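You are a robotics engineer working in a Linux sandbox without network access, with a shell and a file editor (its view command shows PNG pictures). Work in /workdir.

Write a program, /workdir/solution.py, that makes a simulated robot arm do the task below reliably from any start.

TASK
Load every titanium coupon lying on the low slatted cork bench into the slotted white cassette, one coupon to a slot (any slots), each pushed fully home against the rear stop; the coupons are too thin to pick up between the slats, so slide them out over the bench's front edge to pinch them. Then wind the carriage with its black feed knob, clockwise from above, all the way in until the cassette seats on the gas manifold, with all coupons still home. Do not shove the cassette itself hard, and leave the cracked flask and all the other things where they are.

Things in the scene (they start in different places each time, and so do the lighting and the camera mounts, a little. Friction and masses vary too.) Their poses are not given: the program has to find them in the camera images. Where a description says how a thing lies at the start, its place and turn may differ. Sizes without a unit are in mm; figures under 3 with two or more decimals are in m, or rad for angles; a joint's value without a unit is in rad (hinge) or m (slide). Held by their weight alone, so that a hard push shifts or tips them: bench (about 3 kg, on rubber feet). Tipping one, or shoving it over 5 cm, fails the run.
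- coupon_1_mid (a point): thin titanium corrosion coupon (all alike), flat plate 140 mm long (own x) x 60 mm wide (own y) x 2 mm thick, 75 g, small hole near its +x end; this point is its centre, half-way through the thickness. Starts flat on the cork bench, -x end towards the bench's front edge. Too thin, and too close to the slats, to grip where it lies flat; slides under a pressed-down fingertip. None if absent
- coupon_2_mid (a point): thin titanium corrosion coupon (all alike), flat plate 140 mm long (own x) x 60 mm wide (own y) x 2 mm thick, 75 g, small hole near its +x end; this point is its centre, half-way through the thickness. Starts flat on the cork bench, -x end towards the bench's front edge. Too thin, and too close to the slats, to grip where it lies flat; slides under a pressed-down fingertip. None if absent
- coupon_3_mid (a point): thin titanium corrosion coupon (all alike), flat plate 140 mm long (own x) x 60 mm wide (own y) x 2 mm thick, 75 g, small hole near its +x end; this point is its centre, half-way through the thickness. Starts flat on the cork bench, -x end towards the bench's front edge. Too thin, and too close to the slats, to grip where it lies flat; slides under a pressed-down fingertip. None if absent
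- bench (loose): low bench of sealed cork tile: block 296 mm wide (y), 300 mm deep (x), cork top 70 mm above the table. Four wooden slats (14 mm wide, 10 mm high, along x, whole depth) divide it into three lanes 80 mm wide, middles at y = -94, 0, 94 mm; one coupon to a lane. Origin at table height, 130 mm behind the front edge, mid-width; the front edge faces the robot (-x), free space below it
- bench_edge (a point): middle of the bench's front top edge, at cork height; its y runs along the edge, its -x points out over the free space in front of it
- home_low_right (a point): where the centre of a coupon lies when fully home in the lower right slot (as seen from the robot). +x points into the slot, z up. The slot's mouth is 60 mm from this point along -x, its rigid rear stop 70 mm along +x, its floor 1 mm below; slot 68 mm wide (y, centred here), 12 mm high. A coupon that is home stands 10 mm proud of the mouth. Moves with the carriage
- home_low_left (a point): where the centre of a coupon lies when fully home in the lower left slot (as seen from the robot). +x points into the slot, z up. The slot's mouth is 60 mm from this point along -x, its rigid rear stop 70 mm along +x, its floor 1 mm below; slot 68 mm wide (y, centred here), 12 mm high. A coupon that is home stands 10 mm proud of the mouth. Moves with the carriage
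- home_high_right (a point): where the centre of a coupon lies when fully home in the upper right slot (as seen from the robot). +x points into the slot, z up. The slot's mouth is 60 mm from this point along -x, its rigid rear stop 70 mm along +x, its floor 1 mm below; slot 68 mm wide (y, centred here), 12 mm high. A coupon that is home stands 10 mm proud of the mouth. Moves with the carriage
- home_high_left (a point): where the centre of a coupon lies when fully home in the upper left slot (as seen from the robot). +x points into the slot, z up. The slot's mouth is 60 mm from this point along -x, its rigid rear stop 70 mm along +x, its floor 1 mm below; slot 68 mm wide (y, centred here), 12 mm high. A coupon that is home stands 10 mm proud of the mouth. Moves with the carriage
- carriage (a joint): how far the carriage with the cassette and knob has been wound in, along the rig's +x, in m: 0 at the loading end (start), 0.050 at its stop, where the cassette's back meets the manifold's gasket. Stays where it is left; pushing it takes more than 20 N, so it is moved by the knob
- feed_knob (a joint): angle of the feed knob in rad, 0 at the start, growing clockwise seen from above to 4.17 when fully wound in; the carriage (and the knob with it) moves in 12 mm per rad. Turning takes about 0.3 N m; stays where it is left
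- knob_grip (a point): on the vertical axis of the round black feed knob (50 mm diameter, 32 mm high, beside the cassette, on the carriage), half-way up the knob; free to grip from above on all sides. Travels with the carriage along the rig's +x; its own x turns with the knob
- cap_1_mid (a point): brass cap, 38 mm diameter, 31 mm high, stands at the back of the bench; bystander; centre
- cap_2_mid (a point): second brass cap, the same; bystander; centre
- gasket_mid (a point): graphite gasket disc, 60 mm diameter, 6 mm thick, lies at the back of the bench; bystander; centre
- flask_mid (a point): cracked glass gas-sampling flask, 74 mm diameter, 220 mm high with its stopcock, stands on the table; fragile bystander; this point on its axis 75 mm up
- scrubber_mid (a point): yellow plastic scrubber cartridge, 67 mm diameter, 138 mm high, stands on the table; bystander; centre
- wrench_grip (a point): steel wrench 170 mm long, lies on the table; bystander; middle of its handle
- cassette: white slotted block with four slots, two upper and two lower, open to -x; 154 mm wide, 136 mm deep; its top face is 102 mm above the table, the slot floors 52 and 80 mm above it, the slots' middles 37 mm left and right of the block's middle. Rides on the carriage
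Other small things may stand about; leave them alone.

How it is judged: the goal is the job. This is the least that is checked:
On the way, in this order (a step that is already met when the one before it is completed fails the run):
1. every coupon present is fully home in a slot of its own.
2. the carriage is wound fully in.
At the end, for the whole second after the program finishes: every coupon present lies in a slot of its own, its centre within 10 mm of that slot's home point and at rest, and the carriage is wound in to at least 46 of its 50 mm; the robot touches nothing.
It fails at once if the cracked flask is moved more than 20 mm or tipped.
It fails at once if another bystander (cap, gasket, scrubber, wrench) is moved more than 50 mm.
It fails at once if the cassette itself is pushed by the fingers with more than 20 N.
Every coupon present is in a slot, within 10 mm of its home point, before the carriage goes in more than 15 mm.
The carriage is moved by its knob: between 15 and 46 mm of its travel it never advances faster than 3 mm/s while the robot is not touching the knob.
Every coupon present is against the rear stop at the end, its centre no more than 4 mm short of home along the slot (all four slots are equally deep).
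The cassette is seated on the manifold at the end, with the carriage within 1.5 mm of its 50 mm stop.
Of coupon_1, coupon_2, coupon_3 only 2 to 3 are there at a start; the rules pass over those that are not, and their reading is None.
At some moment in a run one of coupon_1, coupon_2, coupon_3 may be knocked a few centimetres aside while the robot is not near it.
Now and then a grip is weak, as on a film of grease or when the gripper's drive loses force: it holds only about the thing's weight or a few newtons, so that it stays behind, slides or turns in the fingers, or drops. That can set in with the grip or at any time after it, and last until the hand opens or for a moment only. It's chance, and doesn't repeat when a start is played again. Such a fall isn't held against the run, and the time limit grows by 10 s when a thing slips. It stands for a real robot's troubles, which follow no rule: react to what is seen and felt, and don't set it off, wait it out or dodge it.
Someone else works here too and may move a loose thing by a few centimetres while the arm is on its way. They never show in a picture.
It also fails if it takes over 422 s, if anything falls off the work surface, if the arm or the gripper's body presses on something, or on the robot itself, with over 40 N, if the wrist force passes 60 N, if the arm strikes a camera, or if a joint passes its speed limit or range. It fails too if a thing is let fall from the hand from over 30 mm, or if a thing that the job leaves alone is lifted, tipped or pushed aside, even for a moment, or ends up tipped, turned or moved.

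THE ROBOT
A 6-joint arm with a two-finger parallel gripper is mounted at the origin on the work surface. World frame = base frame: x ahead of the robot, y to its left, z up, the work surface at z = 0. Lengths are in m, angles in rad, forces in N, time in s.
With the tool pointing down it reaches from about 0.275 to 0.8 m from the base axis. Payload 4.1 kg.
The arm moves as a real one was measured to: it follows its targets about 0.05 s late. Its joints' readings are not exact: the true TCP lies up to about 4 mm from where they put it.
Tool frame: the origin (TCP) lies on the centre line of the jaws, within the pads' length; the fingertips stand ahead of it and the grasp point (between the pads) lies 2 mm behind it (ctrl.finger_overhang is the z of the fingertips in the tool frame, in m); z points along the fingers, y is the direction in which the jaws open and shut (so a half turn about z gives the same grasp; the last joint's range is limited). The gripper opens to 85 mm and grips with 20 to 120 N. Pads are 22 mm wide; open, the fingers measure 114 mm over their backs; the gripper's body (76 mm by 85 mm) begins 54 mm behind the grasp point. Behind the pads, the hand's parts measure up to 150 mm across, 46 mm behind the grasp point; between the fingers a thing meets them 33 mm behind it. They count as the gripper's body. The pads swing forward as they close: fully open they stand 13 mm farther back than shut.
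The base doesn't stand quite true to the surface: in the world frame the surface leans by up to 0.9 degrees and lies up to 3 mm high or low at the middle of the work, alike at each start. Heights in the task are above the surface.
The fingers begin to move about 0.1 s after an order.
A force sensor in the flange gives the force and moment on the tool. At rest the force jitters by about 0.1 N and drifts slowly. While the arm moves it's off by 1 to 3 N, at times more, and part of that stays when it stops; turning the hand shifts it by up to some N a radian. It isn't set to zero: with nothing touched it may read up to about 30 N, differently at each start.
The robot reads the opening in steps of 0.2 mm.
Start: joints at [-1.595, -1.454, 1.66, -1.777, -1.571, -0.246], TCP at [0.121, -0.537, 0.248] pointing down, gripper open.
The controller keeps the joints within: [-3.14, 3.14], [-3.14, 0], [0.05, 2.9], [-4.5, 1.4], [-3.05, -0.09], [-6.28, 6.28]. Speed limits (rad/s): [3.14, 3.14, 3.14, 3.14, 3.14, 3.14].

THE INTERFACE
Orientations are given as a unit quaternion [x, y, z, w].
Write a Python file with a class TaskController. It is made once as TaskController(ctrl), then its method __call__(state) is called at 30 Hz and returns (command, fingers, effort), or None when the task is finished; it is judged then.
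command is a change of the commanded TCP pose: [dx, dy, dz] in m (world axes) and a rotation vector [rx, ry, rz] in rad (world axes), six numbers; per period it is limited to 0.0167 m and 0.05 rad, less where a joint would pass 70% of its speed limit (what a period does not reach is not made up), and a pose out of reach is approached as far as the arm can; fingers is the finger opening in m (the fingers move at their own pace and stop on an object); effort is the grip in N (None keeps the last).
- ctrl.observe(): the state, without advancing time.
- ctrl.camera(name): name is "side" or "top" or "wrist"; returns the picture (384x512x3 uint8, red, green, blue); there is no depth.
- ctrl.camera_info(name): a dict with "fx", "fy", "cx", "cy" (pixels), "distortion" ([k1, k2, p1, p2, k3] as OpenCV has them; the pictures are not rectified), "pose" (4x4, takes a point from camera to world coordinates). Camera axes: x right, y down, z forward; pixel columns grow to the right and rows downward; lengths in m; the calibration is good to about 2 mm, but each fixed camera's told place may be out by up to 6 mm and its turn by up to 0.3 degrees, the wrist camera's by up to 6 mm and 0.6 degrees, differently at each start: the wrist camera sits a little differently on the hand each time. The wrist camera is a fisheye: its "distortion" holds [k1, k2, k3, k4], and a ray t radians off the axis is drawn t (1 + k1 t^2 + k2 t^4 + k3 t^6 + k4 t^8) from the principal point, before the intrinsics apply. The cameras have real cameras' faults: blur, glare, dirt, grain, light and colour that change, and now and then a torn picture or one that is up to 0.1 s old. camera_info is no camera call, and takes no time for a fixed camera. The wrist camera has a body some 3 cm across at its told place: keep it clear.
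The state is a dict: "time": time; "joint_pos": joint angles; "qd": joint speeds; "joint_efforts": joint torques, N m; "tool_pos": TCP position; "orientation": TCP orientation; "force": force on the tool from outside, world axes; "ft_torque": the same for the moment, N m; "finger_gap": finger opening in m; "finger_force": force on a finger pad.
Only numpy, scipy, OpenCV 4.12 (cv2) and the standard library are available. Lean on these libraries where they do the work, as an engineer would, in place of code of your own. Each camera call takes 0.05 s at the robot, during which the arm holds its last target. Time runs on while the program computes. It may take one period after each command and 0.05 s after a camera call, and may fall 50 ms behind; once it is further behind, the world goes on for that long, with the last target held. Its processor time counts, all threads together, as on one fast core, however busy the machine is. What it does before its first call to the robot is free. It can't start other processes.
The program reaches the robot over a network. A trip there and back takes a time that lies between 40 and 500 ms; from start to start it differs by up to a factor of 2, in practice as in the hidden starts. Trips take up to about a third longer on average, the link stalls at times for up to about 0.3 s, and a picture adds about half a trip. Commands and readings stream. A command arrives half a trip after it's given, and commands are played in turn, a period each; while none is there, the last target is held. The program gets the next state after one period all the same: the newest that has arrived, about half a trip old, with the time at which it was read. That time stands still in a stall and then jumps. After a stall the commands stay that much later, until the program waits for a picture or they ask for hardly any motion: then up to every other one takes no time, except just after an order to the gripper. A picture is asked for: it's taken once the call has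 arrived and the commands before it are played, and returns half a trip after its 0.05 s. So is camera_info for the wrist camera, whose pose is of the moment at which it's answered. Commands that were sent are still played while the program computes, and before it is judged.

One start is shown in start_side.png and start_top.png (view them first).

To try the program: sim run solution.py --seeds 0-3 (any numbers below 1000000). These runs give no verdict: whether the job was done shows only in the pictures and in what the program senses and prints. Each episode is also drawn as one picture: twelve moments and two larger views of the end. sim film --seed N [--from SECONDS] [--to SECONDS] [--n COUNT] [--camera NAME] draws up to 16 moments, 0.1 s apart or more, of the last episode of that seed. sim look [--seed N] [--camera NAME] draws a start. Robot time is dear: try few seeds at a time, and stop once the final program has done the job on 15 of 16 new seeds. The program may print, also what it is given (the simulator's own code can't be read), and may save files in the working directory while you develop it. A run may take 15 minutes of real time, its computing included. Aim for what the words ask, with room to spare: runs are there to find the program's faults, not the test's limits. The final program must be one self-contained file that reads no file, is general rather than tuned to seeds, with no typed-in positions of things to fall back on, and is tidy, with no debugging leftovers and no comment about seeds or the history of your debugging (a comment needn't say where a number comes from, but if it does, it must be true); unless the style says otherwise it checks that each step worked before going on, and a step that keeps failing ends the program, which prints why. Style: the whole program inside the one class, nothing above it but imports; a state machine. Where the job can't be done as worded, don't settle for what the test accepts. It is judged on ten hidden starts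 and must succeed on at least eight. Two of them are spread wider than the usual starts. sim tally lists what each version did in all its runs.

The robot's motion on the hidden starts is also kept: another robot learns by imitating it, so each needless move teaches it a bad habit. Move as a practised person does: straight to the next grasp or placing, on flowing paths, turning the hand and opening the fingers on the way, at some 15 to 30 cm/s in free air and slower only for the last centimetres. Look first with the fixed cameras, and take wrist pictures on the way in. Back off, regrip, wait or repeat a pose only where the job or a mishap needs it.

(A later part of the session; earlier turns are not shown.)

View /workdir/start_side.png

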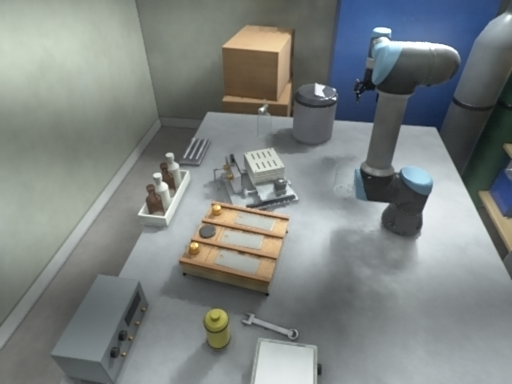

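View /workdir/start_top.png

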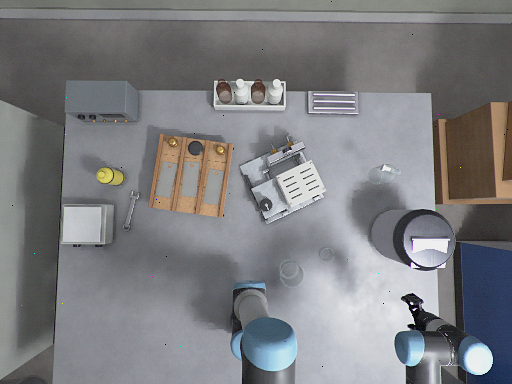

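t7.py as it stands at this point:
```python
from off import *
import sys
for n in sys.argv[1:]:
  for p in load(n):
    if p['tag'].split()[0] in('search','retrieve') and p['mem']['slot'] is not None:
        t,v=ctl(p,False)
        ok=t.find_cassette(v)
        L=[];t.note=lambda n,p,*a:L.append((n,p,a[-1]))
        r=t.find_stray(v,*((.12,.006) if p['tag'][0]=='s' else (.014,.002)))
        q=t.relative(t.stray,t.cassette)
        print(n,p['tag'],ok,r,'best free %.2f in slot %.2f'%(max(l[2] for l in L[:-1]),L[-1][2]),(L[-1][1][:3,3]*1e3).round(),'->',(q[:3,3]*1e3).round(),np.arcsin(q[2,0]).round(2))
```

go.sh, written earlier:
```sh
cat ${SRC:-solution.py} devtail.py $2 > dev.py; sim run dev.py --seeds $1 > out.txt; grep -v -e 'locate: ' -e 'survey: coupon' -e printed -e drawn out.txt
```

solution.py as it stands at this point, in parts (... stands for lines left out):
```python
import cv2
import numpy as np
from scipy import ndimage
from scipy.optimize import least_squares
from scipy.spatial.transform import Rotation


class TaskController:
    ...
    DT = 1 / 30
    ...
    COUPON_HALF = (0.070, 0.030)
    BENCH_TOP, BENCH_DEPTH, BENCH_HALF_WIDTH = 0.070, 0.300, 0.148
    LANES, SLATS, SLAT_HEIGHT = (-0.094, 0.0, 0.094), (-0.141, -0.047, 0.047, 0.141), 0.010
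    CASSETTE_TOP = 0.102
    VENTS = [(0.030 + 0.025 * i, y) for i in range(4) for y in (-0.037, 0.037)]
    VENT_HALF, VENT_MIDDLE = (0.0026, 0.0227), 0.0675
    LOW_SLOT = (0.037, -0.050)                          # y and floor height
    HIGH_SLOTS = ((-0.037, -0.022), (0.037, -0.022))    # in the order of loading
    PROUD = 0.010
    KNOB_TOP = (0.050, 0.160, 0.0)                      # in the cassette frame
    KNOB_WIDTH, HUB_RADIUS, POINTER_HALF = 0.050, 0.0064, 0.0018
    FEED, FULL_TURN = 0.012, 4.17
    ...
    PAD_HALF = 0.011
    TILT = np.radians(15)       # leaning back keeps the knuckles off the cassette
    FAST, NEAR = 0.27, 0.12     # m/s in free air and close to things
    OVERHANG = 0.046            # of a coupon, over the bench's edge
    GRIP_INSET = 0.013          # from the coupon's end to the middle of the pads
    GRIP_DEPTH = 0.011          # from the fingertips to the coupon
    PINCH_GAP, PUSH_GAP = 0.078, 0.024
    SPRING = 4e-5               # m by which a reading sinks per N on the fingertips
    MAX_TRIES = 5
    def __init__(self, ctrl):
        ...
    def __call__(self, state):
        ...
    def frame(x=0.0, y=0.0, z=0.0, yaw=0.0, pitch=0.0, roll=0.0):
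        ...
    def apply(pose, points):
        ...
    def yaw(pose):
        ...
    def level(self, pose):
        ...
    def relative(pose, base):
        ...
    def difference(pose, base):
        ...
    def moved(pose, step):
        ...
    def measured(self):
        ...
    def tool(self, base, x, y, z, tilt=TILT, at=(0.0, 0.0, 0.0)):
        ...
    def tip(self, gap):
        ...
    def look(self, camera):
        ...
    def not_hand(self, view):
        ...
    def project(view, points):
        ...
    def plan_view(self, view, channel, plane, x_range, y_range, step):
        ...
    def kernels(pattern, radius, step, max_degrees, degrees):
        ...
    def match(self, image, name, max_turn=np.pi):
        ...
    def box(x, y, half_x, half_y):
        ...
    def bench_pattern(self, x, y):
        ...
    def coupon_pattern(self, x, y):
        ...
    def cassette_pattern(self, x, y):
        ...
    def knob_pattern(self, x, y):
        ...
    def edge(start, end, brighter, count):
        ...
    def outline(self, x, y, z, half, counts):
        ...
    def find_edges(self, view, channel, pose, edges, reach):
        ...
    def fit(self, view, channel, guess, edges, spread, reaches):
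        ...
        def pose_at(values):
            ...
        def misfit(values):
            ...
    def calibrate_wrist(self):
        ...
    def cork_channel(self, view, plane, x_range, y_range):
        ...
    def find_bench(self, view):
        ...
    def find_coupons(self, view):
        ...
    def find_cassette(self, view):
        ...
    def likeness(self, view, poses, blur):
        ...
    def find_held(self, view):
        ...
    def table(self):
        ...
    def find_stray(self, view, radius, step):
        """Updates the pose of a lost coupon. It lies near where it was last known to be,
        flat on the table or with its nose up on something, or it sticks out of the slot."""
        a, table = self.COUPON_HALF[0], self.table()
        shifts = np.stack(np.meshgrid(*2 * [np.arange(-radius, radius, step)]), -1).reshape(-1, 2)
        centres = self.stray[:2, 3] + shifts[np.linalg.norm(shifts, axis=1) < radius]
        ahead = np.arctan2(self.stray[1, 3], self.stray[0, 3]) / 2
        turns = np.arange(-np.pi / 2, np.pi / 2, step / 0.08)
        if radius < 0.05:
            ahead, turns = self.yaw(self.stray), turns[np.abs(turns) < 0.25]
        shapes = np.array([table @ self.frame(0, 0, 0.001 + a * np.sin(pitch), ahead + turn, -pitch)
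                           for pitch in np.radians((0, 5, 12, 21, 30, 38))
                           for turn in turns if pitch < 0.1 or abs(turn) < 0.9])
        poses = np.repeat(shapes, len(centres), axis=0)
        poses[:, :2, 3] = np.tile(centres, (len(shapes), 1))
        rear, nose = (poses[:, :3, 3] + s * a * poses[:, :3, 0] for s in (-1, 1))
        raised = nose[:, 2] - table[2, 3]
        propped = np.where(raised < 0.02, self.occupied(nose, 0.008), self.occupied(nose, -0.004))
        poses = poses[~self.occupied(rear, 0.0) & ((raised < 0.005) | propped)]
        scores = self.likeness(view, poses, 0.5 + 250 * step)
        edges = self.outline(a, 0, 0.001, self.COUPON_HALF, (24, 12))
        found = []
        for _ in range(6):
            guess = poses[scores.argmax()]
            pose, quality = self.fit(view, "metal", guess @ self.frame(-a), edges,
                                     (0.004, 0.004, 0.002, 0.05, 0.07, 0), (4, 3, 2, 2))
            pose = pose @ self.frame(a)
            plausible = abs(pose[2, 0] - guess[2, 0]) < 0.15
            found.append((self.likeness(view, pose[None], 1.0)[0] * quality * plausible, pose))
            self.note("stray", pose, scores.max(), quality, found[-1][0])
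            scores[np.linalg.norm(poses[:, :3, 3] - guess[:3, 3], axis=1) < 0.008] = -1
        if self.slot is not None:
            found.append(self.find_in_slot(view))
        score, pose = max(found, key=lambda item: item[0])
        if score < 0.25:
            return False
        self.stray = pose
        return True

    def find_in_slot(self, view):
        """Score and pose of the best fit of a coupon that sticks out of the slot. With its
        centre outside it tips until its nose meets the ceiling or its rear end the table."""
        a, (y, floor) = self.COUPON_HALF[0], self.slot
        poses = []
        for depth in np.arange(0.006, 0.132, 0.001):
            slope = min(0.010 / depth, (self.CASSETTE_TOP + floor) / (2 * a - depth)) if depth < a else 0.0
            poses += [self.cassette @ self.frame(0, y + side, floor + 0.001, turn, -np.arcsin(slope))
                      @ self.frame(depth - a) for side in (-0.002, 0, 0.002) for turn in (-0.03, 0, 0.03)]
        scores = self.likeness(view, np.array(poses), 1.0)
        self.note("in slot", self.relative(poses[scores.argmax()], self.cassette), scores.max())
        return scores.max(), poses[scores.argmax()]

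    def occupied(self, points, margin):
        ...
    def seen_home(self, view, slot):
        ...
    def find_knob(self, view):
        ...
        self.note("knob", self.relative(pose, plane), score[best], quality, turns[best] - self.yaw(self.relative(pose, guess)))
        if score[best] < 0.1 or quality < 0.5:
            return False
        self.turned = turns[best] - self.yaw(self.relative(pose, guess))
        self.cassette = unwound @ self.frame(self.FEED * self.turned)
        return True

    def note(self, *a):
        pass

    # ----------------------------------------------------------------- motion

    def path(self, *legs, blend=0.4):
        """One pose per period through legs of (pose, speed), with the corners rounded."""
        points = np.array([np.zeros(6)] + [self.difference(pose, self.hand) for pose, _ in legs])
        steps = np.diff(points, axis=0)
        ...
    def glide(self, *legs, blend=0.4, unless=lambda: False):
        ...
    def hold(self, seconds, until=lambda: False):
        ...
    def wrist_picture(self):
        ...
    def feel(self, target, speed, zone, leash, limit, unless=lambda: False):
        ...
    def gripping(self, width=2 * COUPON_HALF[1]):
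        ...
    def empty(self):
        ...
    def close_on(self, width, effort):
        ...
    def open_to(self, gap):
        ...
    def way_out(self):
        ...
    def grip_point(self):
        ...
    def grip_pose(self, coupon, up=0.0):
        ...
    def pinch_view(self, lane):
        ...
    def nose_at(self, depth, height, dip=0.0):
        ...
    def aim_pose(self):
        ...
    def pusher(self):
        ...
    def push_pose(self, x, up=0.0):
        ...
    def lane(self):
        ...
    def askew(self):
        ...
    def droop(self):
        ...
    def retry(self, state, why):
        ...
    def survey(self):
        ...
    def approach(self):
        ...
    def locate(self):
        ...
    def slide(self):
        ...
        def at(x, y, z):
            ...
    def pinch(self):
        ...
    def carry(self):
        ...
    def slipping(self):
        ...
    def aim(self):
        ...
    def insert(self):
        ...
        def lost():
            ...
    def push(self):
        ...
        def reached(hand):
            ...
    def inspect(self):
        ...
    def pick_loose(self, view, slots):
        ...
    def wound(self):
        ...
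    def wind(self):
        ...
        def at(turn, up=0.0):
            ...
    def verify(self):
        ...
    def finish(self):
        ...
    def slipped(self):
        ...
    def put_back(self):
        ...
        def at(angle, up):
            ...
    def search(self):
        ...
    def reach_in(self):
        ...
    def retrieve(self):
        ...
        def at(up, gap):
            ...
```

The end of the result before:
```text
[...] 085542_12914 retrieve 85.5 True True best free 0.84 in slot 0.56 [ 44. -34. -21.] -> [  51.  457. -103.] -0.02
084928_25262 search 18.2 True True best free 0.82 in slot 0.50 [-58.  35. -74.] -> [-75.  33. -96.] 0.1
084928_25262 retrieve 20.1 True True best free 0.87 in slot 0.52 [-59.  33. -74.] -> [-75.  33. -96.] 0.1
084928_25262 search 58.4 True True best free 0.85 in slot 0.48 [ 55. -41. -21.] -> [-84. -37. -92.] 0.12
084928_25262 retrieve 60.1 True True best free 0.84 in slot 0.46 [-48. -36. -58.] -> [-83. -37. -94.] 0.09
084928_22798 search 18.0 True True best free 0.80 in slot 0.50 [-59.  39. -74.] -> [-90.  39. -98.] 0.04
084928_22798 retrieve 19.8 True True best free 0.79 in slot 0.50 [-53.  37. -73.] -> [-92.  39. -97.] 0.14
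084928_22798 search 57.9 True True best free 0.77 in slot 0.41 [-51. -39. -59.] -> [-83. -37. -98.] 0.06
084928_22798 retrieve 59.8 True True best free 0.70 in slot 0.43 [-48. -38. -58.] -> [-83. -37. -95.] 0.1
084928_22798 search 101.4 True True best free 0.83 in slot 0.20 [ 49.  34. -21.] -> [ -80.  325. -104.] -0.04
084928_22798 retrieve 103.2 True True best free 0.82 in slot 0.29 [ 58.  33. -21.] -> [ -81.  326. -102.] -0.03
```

```bash
cd /workdir && python3 - <<'E'
s=open('solution.py').read()
def r(a,b):
    global s
    assert s.count(a)==1,(s.count(a),a)
    s=s.replace(a,b)
r('''        poses = []
        for depth in np.arange(0.006, 0.132, 0.001):
            slope = min(0.010 / depth, (self.CASSETTE_TOP + floor) / (2 * a - depth)) if depth < a else 0.0
            poses += [self.cassette @ self.frame(0, y + side, floor + 0.001, turn, -np.arcsin(slope))
                      @ self.frame(depth - a) for side in (-0.002, 0, 0.002) for turn in (-0.03, 0, 0.03)]
        scores = self.likeness(view, np.array(poses), 1.0)
''','''        poses, outer_parts = [], []
        for depth in np.arange(0.006, 0.120, 0.001):
            slope = min(0.010 / depth, (self.CASSETTE_TOP + floor) / (2 * a - depth)) if depth < a else 0.0
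            for side, turn in product((-0.002, 0, 0.002), (-0.03, 0, 0.03)):
                mouth = self.cassette @ self.frame(0, y + side, floor + 0.001, turn, -np.arcsin(slope))
                poses.append(mouth @ self.frame(depth - a))
                outer_parts.append(mouth @ np.diag([1 - depth / (2 * a), 1, 1, 1]) @ self.frame(-a))
        scores = self.likeness(view, np.array(outer_parts), 1.0)
''')
r("import cv2\n","from itertools import product\n\nimport cv2\n")
open('solution.py','w').write(s)
E
python3 t7.py 085316_15450 085542_12914 084928_25262 084928_22798 084614_8235
cp x_weak.py x1.py; echo "EV=[(0,'insert',75,0.0612,25),(1,'insert',70,0.0612,25),(2,'insert',86,0.0612,25)]" >> x1.py
```

```text
085316_15450 search 16.2 True True best free 0.93 in slot 0.31 [ 25.  40. -49.] -> [-119.   67. -102.] -0.03
085316_15450 retrieve 18.1 True True best free 0.94 in slot 0.29 [ 40.  38. -49.] -> [-119.   67. -102.] -0.02
085316_15450 search 54.7 True True best free 0.39 in slot 0.82 [-23. -35. -26.] -> [-23. -35. -26.] 0.22
085316_15450 search 59.3 True True best free 0.42 in slot 0.80 [-22. -35. -26.] -> [-22. -35. -26.] 0.21
085316_15450 search 63.9 True True best free 0.56 in slot 0.82 [-28. -35. -28.] -> [-28. -35. -28.] 0.25
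085316_15450 retrieve 65.6 True True best free 0.43 in slot 0.79 [-27. -34. -28.] -> [-27. -34. -28.] 0.24
085542_12914 search 17.1 True True best free 0.93 in slot 0.44 [-27.  38. -56.] -> [  49.  398. -104.] 0.0
085542_12914 retrieve 19.1 True True best free 0.79 in slot 0.09 [ 48.  38. -49.] -> [  50.  399. -103.] -0.02
085542_12914 search 42.5 True True best free 0.88 in slot 0.23 [ 11.  37. -49.] -> [-119.   61. -104.] -0.01
085542_12914 retrieve 44.1 False True best free 0.84 in slot 0.38 [ 49.  38. -49.] -> [-123.   63. -106.] -0.05
085542_12914 search 83.8 True True best free 0.87 in slot 0.42 [-45. -35. -57.] -> [  50.  458. -103.] 0.0
085542_12914 retrieve 85.5 True True best free 0.84 in slot 0.51 [ 49. -39. -21.] -> [  51.  457. -103.] -0.02
084928_25262 search 18.2 True True best free 0.82 in slot 0.59 [-43.  34. -70.] -> [-75.  33. -96.] 0.1
084928_25262 retrieve 20.1 True True best free 0.87 in slot 0.55 [-51.  35. -72.] -> [-75.  33. -96.] 0.1
084928_25262 search 58.4 True True best free 0.85 in slot 0.50 [ 49. -40. -21.] -> [-84. -37. -92.] 0.12
084928_25262 retrieve 60.1 True True best free 0.84 in slot 0.52 [ 49. -36. -21.] -> [-83. -37. -94.] 0.09
084928_22798 search 18.0 True True best free 0.80 in slot 0.56 [-59.  39. -74.] -> [-90.  39. -98.] 0.04
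084928_22798 retrieve 19.8 True True best free 0.79 in slot 0.55 [-53.  37. -73.] -> [-92.  39. -97.] 0.14
084928_22798 search 57.9 True True best free 0.77 in slot 0.46 [-51. -39. -59.] -> [-83. -37. -98.] 0.06
084928_22798 retrieve 59.8 True True best free 0.70 in slot 0.46 [-48. -38. -58.] -> [-83. -37. -95.] 0.1
084928_22798 search 101.4 True True best free 0.83 in slot 0.42 [ 27.  39. -21.] -> [ -80.  325. -104.] -0.04
084928_22798 retrieve 103.2 True True best free 0.82 in slot 0.33 [ 35.  36. -21.] -> [ -81.  326. -102.] -0.03
```

```bash
cd /workdir && python3 - <<'E'
s=open('solution.py').read()
a='''        if score < 0.25:
            return False
        self.stray = pose'''
assert a in s
s=s.replace(a,'''        if score < 0.6 - 0.06 * self.tries.get("the lost coupon is not seen", 0):
            return False
        self.stray = pose''')
open('solution.py','w').write(s)
E
sh go.sh 25 x1.py | grep -v ': stray'; sim tally | tail -2
```

```text
seed 25: ran (106.6 s, 4.42 s of it while the program computed)
  peaks (forces smoothed over 0.04 s; joint_speed as a share of its limit): {'wrist_N': 19.59, 'joint_speed': 0.41}
    id 090538_15450
      0.3 survey: bench [485.9 -91.7  70. ] [-11.11   0.     0.  ] 0.7055 1.0000
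      0.3 survey: cassette [505.5 179.9 102. ] [21.35  0.    0.  ] 0.2437 1.0000
      7.4 slide: touch -0.0033 3.1399
      14.2 aim: cassette [513.4 180.8 100.6] [21.51 -0.26  0.49] 0.2411 1.0000
      14.2 aim: held [ 0.3 -0.2 -1. ] [0.04 0.5  0.  ] 0.8108 0.9697
      ** loosen (0, 'insert', 75, 0.0612, 25) 16.7
      17.7 insert: inserted 0.0940 None [1.3028 0.1971 0.7002]
    17.9 s: the coupon may have stayed behind in the slot.
      19.4 search: cassette [513.9 180.5 100.1] [21.64 -0.24  0.62] 0.2818 1.0000
      19.4 search: in slot [-22.5  39.7 -53.9] [ -1.72 -12.28  -0.  ] 0.9007
      21.6 retrieve: in slot [-22.5  37.7 -53.9] [ -1.72 -12.28  -0.  ] 0.9391
      23.6 retrieve: table -0.0067 None -0.0300 0.0750
      35.0 aim: cassette [513.4 180.7 100.8] [21.54 -0.2   0.52] 0.2789 1.0000
      35.0 aim: held [ 0.8 -0.3 -0.9] [0.08 0.52 0.  ] 0.8205 0.9545
      39.1 insert: inserted 0.0942 None [-0.1571  0.037  -0.7411]
      41.9 push: stop -0.0098 3.8634
      45.5 slide: touch 0.0015 4.2458
      50.9 aim: cassette [513.3 180.1 102.5] [21.62 -0.3   0.57] 0.2353 1.0000
      50.9 aim: held [-0.  -0.5  2.1] [0.11 0.88 0.  ] 0.8278 0.9375
      ** loosen (1, 'insert', 70, 0.0612, 25) 53.3
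      54.7 insert: inserted 0.0747 None [-1.1774 -0.49    1.4201]
    54.7 s: the coupon slips in the fingers.
      56.8 search: cassette [513.7 180.1 101.7] [21.59 -0.38  0.61] 0.2825 1.0000
      56.8 search: in slot [ 43. -39. -21.] [ 0.  0. -0.] 0.4205
      58.6 retrieve: in slot [ 48. -37. -21.] [ 0.  0. -0.] 0.4305
      62.0 retrieve: table 0.0002 4.5971 0.0000 0.0000
      70.3 aim: cassette [513.3 180.1 102.4] [21.62 -0.31  0.59] 0.2748 1.0000
      70.3 aim: held [-0.3 -0.5  1.9] [ 0.17  1.04 -0.  ] 0.8261 1.0000
      74.1 insert: inserted 0.0931 None [0.0532 0.0708 0.8888]
      76.8 push: stop -0.0104 4.9027
      81.0 slide: touch -0.0007 3.8404
      87.3 aim: cassette [513.7 180.5 101.4] [21.6  -0.29  0.59] 0.2632 1.0000
      87.3 aim: held [ 0.6 -0.3  1.1] [0.02 0.88 0.  ] 0.8277 0.9242
      ** loosen (2, 'insert', 86, 0.0612, 25) 90.2
      90.7 insert: inserted 0.0943 None [-0.0691  0.7661  2.1111]
    90.9 s: the coupon may have stayed behind in the slot.
      92.4 search: cassette [514.1 180.6 101. ] [21.61 -0.27  0.58] 0.2800 1.0000
      92.4 search: in slot [ 15.   36.6 -21. ] [-1.72  0.   -0.  ] 0.9141
      95.7 push: stop -0.0103 5.7164
      96.9 inspect: cassette [514.  180.3 100.9] [21.63 -0.19  0.64] 0.2794 1.0000
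      96.9 inspect: home (0.037, -0.05) 0.0095 0.0282 0.0170 True
      96.9 inspect: home (-0.037, -0.022) 0.0095 0.0403 0.0070 True
      103.4 wind: wound 4.2589 [ 0.3343 -0.8675  0.    ] [ 0.7125 -1.0722  5.2459] 0.7898
      104.9 verify: knob [49.8 -1.4  0. ] [121.47   0.     0.  ] 0.6819 1.0000 4.1631
      104.9 verify: cassette [559.3 199.3 102.8] [21.52 -0.01  0.36] 0.1483 1.0000
      104.9 verify: home (0.037, -0.022) 0.0050 0.0272 0.0108 False
      104.9 verify: home (-0.037, -0.022) 0.0050 0.0167 0.0070 True
      104.9 verify: home (0.037, -0.05) 0.0110 0.0317 0.0117 True
    Done: 3 coupons home, carriage in by 50.0 mm.
1 run
version 15, dev.py: 1 runs, on seeds 25; peak wrist force 20 N, highest fall 17 mm, largest shift of a thing to be left alone 0 mm
The program as it stands hasn't run.
```

```bash
cd /workdir && cat t1.py; cat geo.py | head -30; ls looks | head -3
```

```text
import solution, time, sys
from geo import *
np.set_printoptions(precision=4,suppress=True,linewidth=170)
import pickle
log,pics=pickle.load(open('d/e1.pkl','rb'))
class C:
    finger_overhang=.017
    def camera(s,n): return s.im[n]
    def observe(s): return pics[2]['st']
    def camera_info(s,n): return TOP if n=='top' else pics[2]['info']
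tiles=[]
for sd in range(64):
    c=C();c.im={'top':cv2.imread(f'looks/top_{sd}.png')[...,::-1]}
    t=solution.TaskController(c);t.now=c.observe();out=[]
    t.note=lambda n,p,s,q: out.append(f'{n[:3]} {p[0,3]:.3f} {p[1,3]:.3f} {np.degrees(t.yaw(p)):.0f} [{s:.2f} {q:.2f}]')
    t0=time.process_time();v=t.look('top');t.find_bench(v);t1=time.process_time();t.find_coupons(v);t2=time.process_time();t.find_cassette(v);t3=time.process_time()
    d=np.linalg.norm(t.apply(t.cassette,[[-.145,y,0] for y in(-.037,.037)])[:,None,:2]-[[.29,-.305],[.235,-.155]],axis=2).min(0)
    print(sd,*out,d)
    im=cv2.resize(c.im['top'][...,::-1],None,fx=2,fy=2)
    for T,P in [(t.bench,[(0,-.148,.01),(.3,-.148,.01),(.3,.148,.01),(0,.148,.01)]),(t.cassette,[(0,-.077,0),(.136,-.077,0),(.136,.077,0),(0,.077,0)]),(t.cassette,[(.05+.025*np.cos(a),.16+.025*np.sin(a),0) for a in np.arange(0,6.3,.5)])]+[(q,[(-.07,-.03,0),(.07,-.03,0),(.07,.03,0),(-.07,.03,0)]) for q in t.coupons]:
        cv2.polylines(im,[((proj(TOP,ap(T,np.array(P)))*2+.5)*16).astype('i4')],True,(255,0,0),1,cv2.LINE_AA,4)
    tiles.append(im[220:600,250:750])
    if sd<12:
        c.im['wrist']=cv2.imread(f'looks/wrist_{sd}.png')[...,::-1];ok=t.calibrate_wrist();print('   mount',ok,t.mount[:3,3],Rot.from_matrix(t.mount[:3,:3]).as_rotvec())
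print(t1-t0,t2-t1,t3-t2)
for k in range(4):cv2.imwrite(f'm{k}.png',np.vstack([np.hstack(tiles[k*16+i*4:k*16+i*4+4]) for i in range(4)]))
import numpy as np, cv2
def K(i): return np.array([[i['fx'],0,i['cx']],[0,i['fy'],i['cy']],[0,0,1.]])
def proj(i,P):
    T=i['pose'];c=(P.reshape(-1,3)-T[:3,3])@T[:3,:3];d=i['distortion']
    if len(d)==4:
        r=np.hypot(c[:,0],c[:,1])+1e-12;t=np.arctan2(r,c[:,2]);t2=t*t
        q=c[:,:2]*(t*(1+t2*(d[0]+t2*(d[1]+t2*(d[2]+t2*d[3]))))/r)[:,None]
        return (q*[i['fx'],i['fy']]+[i['cx'],i['cy']]).reshape(P.shape[:-1]+(2,))
    return cv2.projectPoints(c,np.zeros(3),np.zeros(3),K(i),d)[0].reshape(P.shape[:-1]+(2,))
def ray(i,uv):
    uv=np.array(uv,float).reshape(-1,1,2);d=i['distortion']
    q=(cv2.fisheye.undistortPoints(uv,K(i),d) if len(d)==4 else cv2.undistortPoints(uv,K(i),d))[:,0]
    return np.c_[q,np.ones(len(q))]@i['pose'][:3,:3].T
def back(i,uv,z):
    r=ray(i,uv);o=i['pose'][:3,3];return o+r*((z-o[2])/r[:,2])[:,None]
TOP={'fx': 292.944, 'fy': 292.984, 'cx': 257.092, 'cy': 187.996, 'distortion': np.array([-0.033 ,  0.0374,  0.0003, -0.0001, -0.013 ]), 'pose': np.array([[-0.0073, -0.9939,  0.1102,  0.4446],[-1.,0.0076,0.0024,-0.0338],[-0.0032,-0.1102,-0.9939,1.2127],[0,0,0,1.]])}
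from scipy.optimize import least_squares
from scipy.spatial.transform import Rotation as Rot
from scipy import ndimage
def T6(x):
    T=np.eye(4);T[:3,:3]=Rot.from_rotvec(x[3:6]).as_matrix();T[:3,3]=x[:3];return T
def ap(T,P): return P@T[:3,:3].T+T[:3,3]
def seg(a,b,nrm,n):
    a=np.array(a,float);b=np.array(b,float);u=np.linspace(.12,.88,n)[:,None]
    return np.c_[a+u*(b-a),np.tile((b-a)/np.linalg.norm(b-a),(n,1)),np.tile(nrm,(n,1))]
def rect(cx,cy,hx,hy,z,nx,ny):
    return np.vstack([seg((cx+s*hx,cy-hy,z),(cx+s*hx,cy+hy,z),(s,0,0),ny) for s in(-1,1)]+[seg((cx-hx,cy+s*hy,z),(cx+hx,cy+s*hy,z),(0,s,0),nx) for s in(-1,1)])
def find(ch,info,T,E,reach,sign=1):
    uv=proj(info,ap(T,E[:,:3]));t=proj(info,ap(T,E[:,:3]+1e-3*E[:,3:6]))-uv;o=proj(info,ap(T,E[:,:3]+1e-3*E[:,6:]))-uv
    t/=np.linalg.norm(t,axis=1)[:,None];n=t[:,::-1]*[1,-1];n*=np.sign((n*o).sum(1))[:,None]
side_0.png
side_1.png
side_10.png
```

```bash
cd /workdir && cat > t8.py <<'E'
import solution,pickle
from geo import *
log,pics=pickle.load(open('d/e1.pkl','rb'))
class C:
    finger_overhang=.017
    def camera(s,n): return s.im
    def observe(s): return pics[2]['st']
    def camera_info(s,n): return TOP
c=C();t=solution.TaskController(c);R=[];tiles=[]
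for sd in range(64):
    c.im=cv2.imread(f'looks/top_{sd}.png')[...,::-1];t.bench=t.cassette=None;t.now=c.observe()
    v=t.look('top');t.find_bench(v);t.find_cassette(v)
    r,g,b=c.im.transpose(2,0,1).astype(float);m=((g-b)/(g+b+20)>.22)&(r<1.2*g)
    L,n=ndimage.label(m);k=np.argmax(ndimage.sum(m,L,range(1,n+1)))+1;yy,xx=ndimage.center_of_mass(L==k)
    P=back(TOP,[xx,yy],.09)[0]
    dk=min(np.linalg.norm((t.apply(t.cassette,(.05+a,.16,0))-P)[:2]) for a in np.linspace(0,.05,6))
    db=min(np.linalg.norm((t.apply(t.bench,(a,.094,0))-P)[:2]) for a in np.linspace(-.05,.18,9))
    R.append((sd,dk,db,t.bench[1,3],t.cassette[1,3]))
    tiles.append(c.im[90:300,250:470,::-1])
R=np.array(R);np.set_printoptions(precision=3,suppress=True)
print(R[R[:,1].argsort()[:5]]);print(R[R[:,2].argsort()[:5]])
o=np.minimum(R[:,3]-.148,R[:,4]-.08).argsort()[:12];print(R[o])
cv2.imwrite('z1.png',cv2.resize(np.vstack([np.hstack([tiles[i] for i in o[j*4:j*4+4]]) for j in range(3)]),None,fx=2,fy=2,interpolation=cv2.INTER_CUBIC))
E
python3 t8.py
```

View /workdir/z1.png

```text
[[36.     0.106  0.523 -0.094  0.257]
 [50.     0.108  0.548 -0.165  0.217]
 [ 6.     0.124  0.497 -0.067  0.25 ]
 [28.     0.127  0.562 -0.225  0.16 ]
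 [ 4.     0.13   0.483 -0.108  0.159]]
[[47.     0.491  0.096 -0.183  0.17 ]
 [59.     0.45   0.1    0.183 -0.323]
 [27.     0.601  0.129  0.228 -0.296]
 [14.     0.527  0.133  0.241 -0.142]
 [35.     0.656  0.134  0.239 -0.32 ]]
[[38.     0.369  0.703 -0.302 -0.022]
 [40.     0.686  0.269  0.171 -0.368]
 [37.     0.659  0.177  0.237 -0.357]
 [56.     0.208  0.727 -0.286  0.162]
 [15.     0.14   0.615 -0.257  0.147]
 [30.     0.168  0.685 -0.257  0.196]
 [59.     0.45   0.1    0.183 -0.323]
 [54.     0.623  0.248  0.123 -0.323]
 [41.     0.287  0.7   -0.254  0.08 ]
 [35.     0.656  0.134  0.239 -0.32 ]
 [43.     0.156  0.627 -0.248  0.185]
 [ 3.     0.656  0.158  0.252 -0.314]]
```

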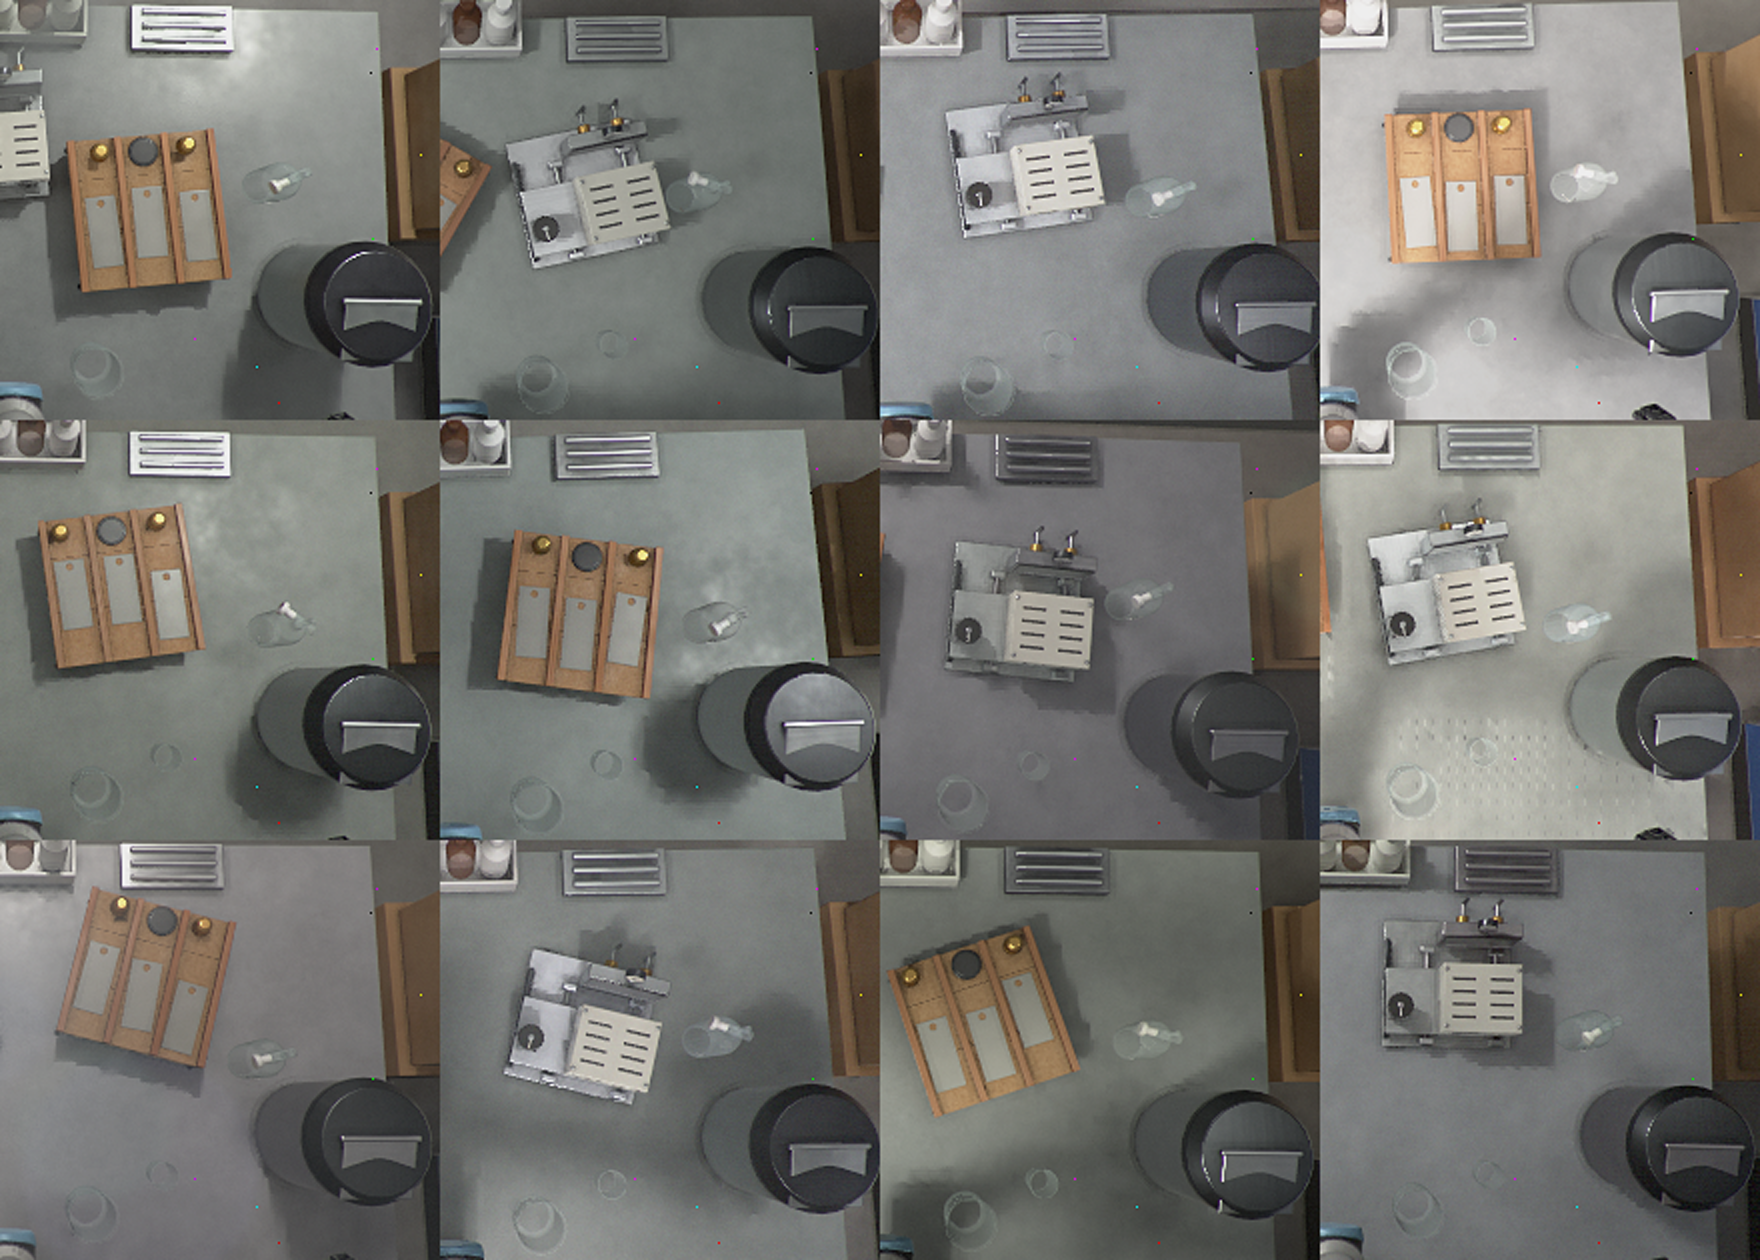

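```bash
cd /workdir && cp solution.py noted.py && cat > strip.py <<'E'
import re
s=open('noted.py').read()
s=s.replace('''    def note(self, *a):
        pass

''','')
s=re.sub(r'^ *self\.note\(.*\n','',s,flags=re.M)
assert 'note(' not in s
open('solution.py','w').write(s)
E
python3 strip.py; python3 -m pyflakes solution.py 2>&1 | head; awk 'length>120' solution.py | wc -l; sim run solution.py --seeds 36,47,41,40; sim tally | tail -2
```

```text
1
seed 36: ran (63.74 s, 1.61 s of it while the program computed)
  peaks (forces smoothed over 0.04 s; joint_speed as a share of its limit): {'wrist_N': 15.89, 'joint_speed': 0.41}
  printed:
    Done: 3 coupons home, carriage in by 49.7 mm.
seed 47: ran (45.29 s, 1.54 s of it while the program computed)
  peaks (forces smoothed over 0.04 s; joint_speed as a share of its limit): {'wrist_N': 18.23, 'joint_speed': 0.41}
  printed:
    Done: 2 coupons home, carriage in by 50.0 mm.
seed 41: ran (61.6 s, 1.43 s of it while the program computed)
  peaks (forces smoothed over 0.04 s; joint_speed as a share of its limit): {'wrist_N': 18.59, 'joint_speed': 0.41}
  printed:
    Done: 3 coupons home, carriage in by 49.7 mm.
seed 40: ran (55.23 s, 1.17 s of it while the program computed)
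  peaks (forces smoothed over 0.04 s; joint_speed as a share of its limit): {'wrist_N': 17.84, 'joint_speed': 0.44}; upsets: ['coupon_3 knocked at 25.2 s']
  printed:
    Done: 2 coupons home, carriage in by 50.0 mm.
seed 36 drawn, picture: /workdir/pics/film_29_36.png
seed 40 drawn, picture: /workdir/pics/film_29_40.png
seed 41 drawn, picture: /workdir/pics/film_29_41.png
seed 47 drawn, picture: /workdir/pics/film_29_47.png
4 run
version 15, dev.py: 1 runs, on seeds 25; peak wrist force 20 N, highest fall 17 mm, largest shift of a thing to be left alone 0 mm
version 16, solution.py as it stands: 4 runs, on seeds 36,40-41,47; peak wrist force 19 N, highest fall 2 mm, largest shift of a thing to be left alone 0 mm
```

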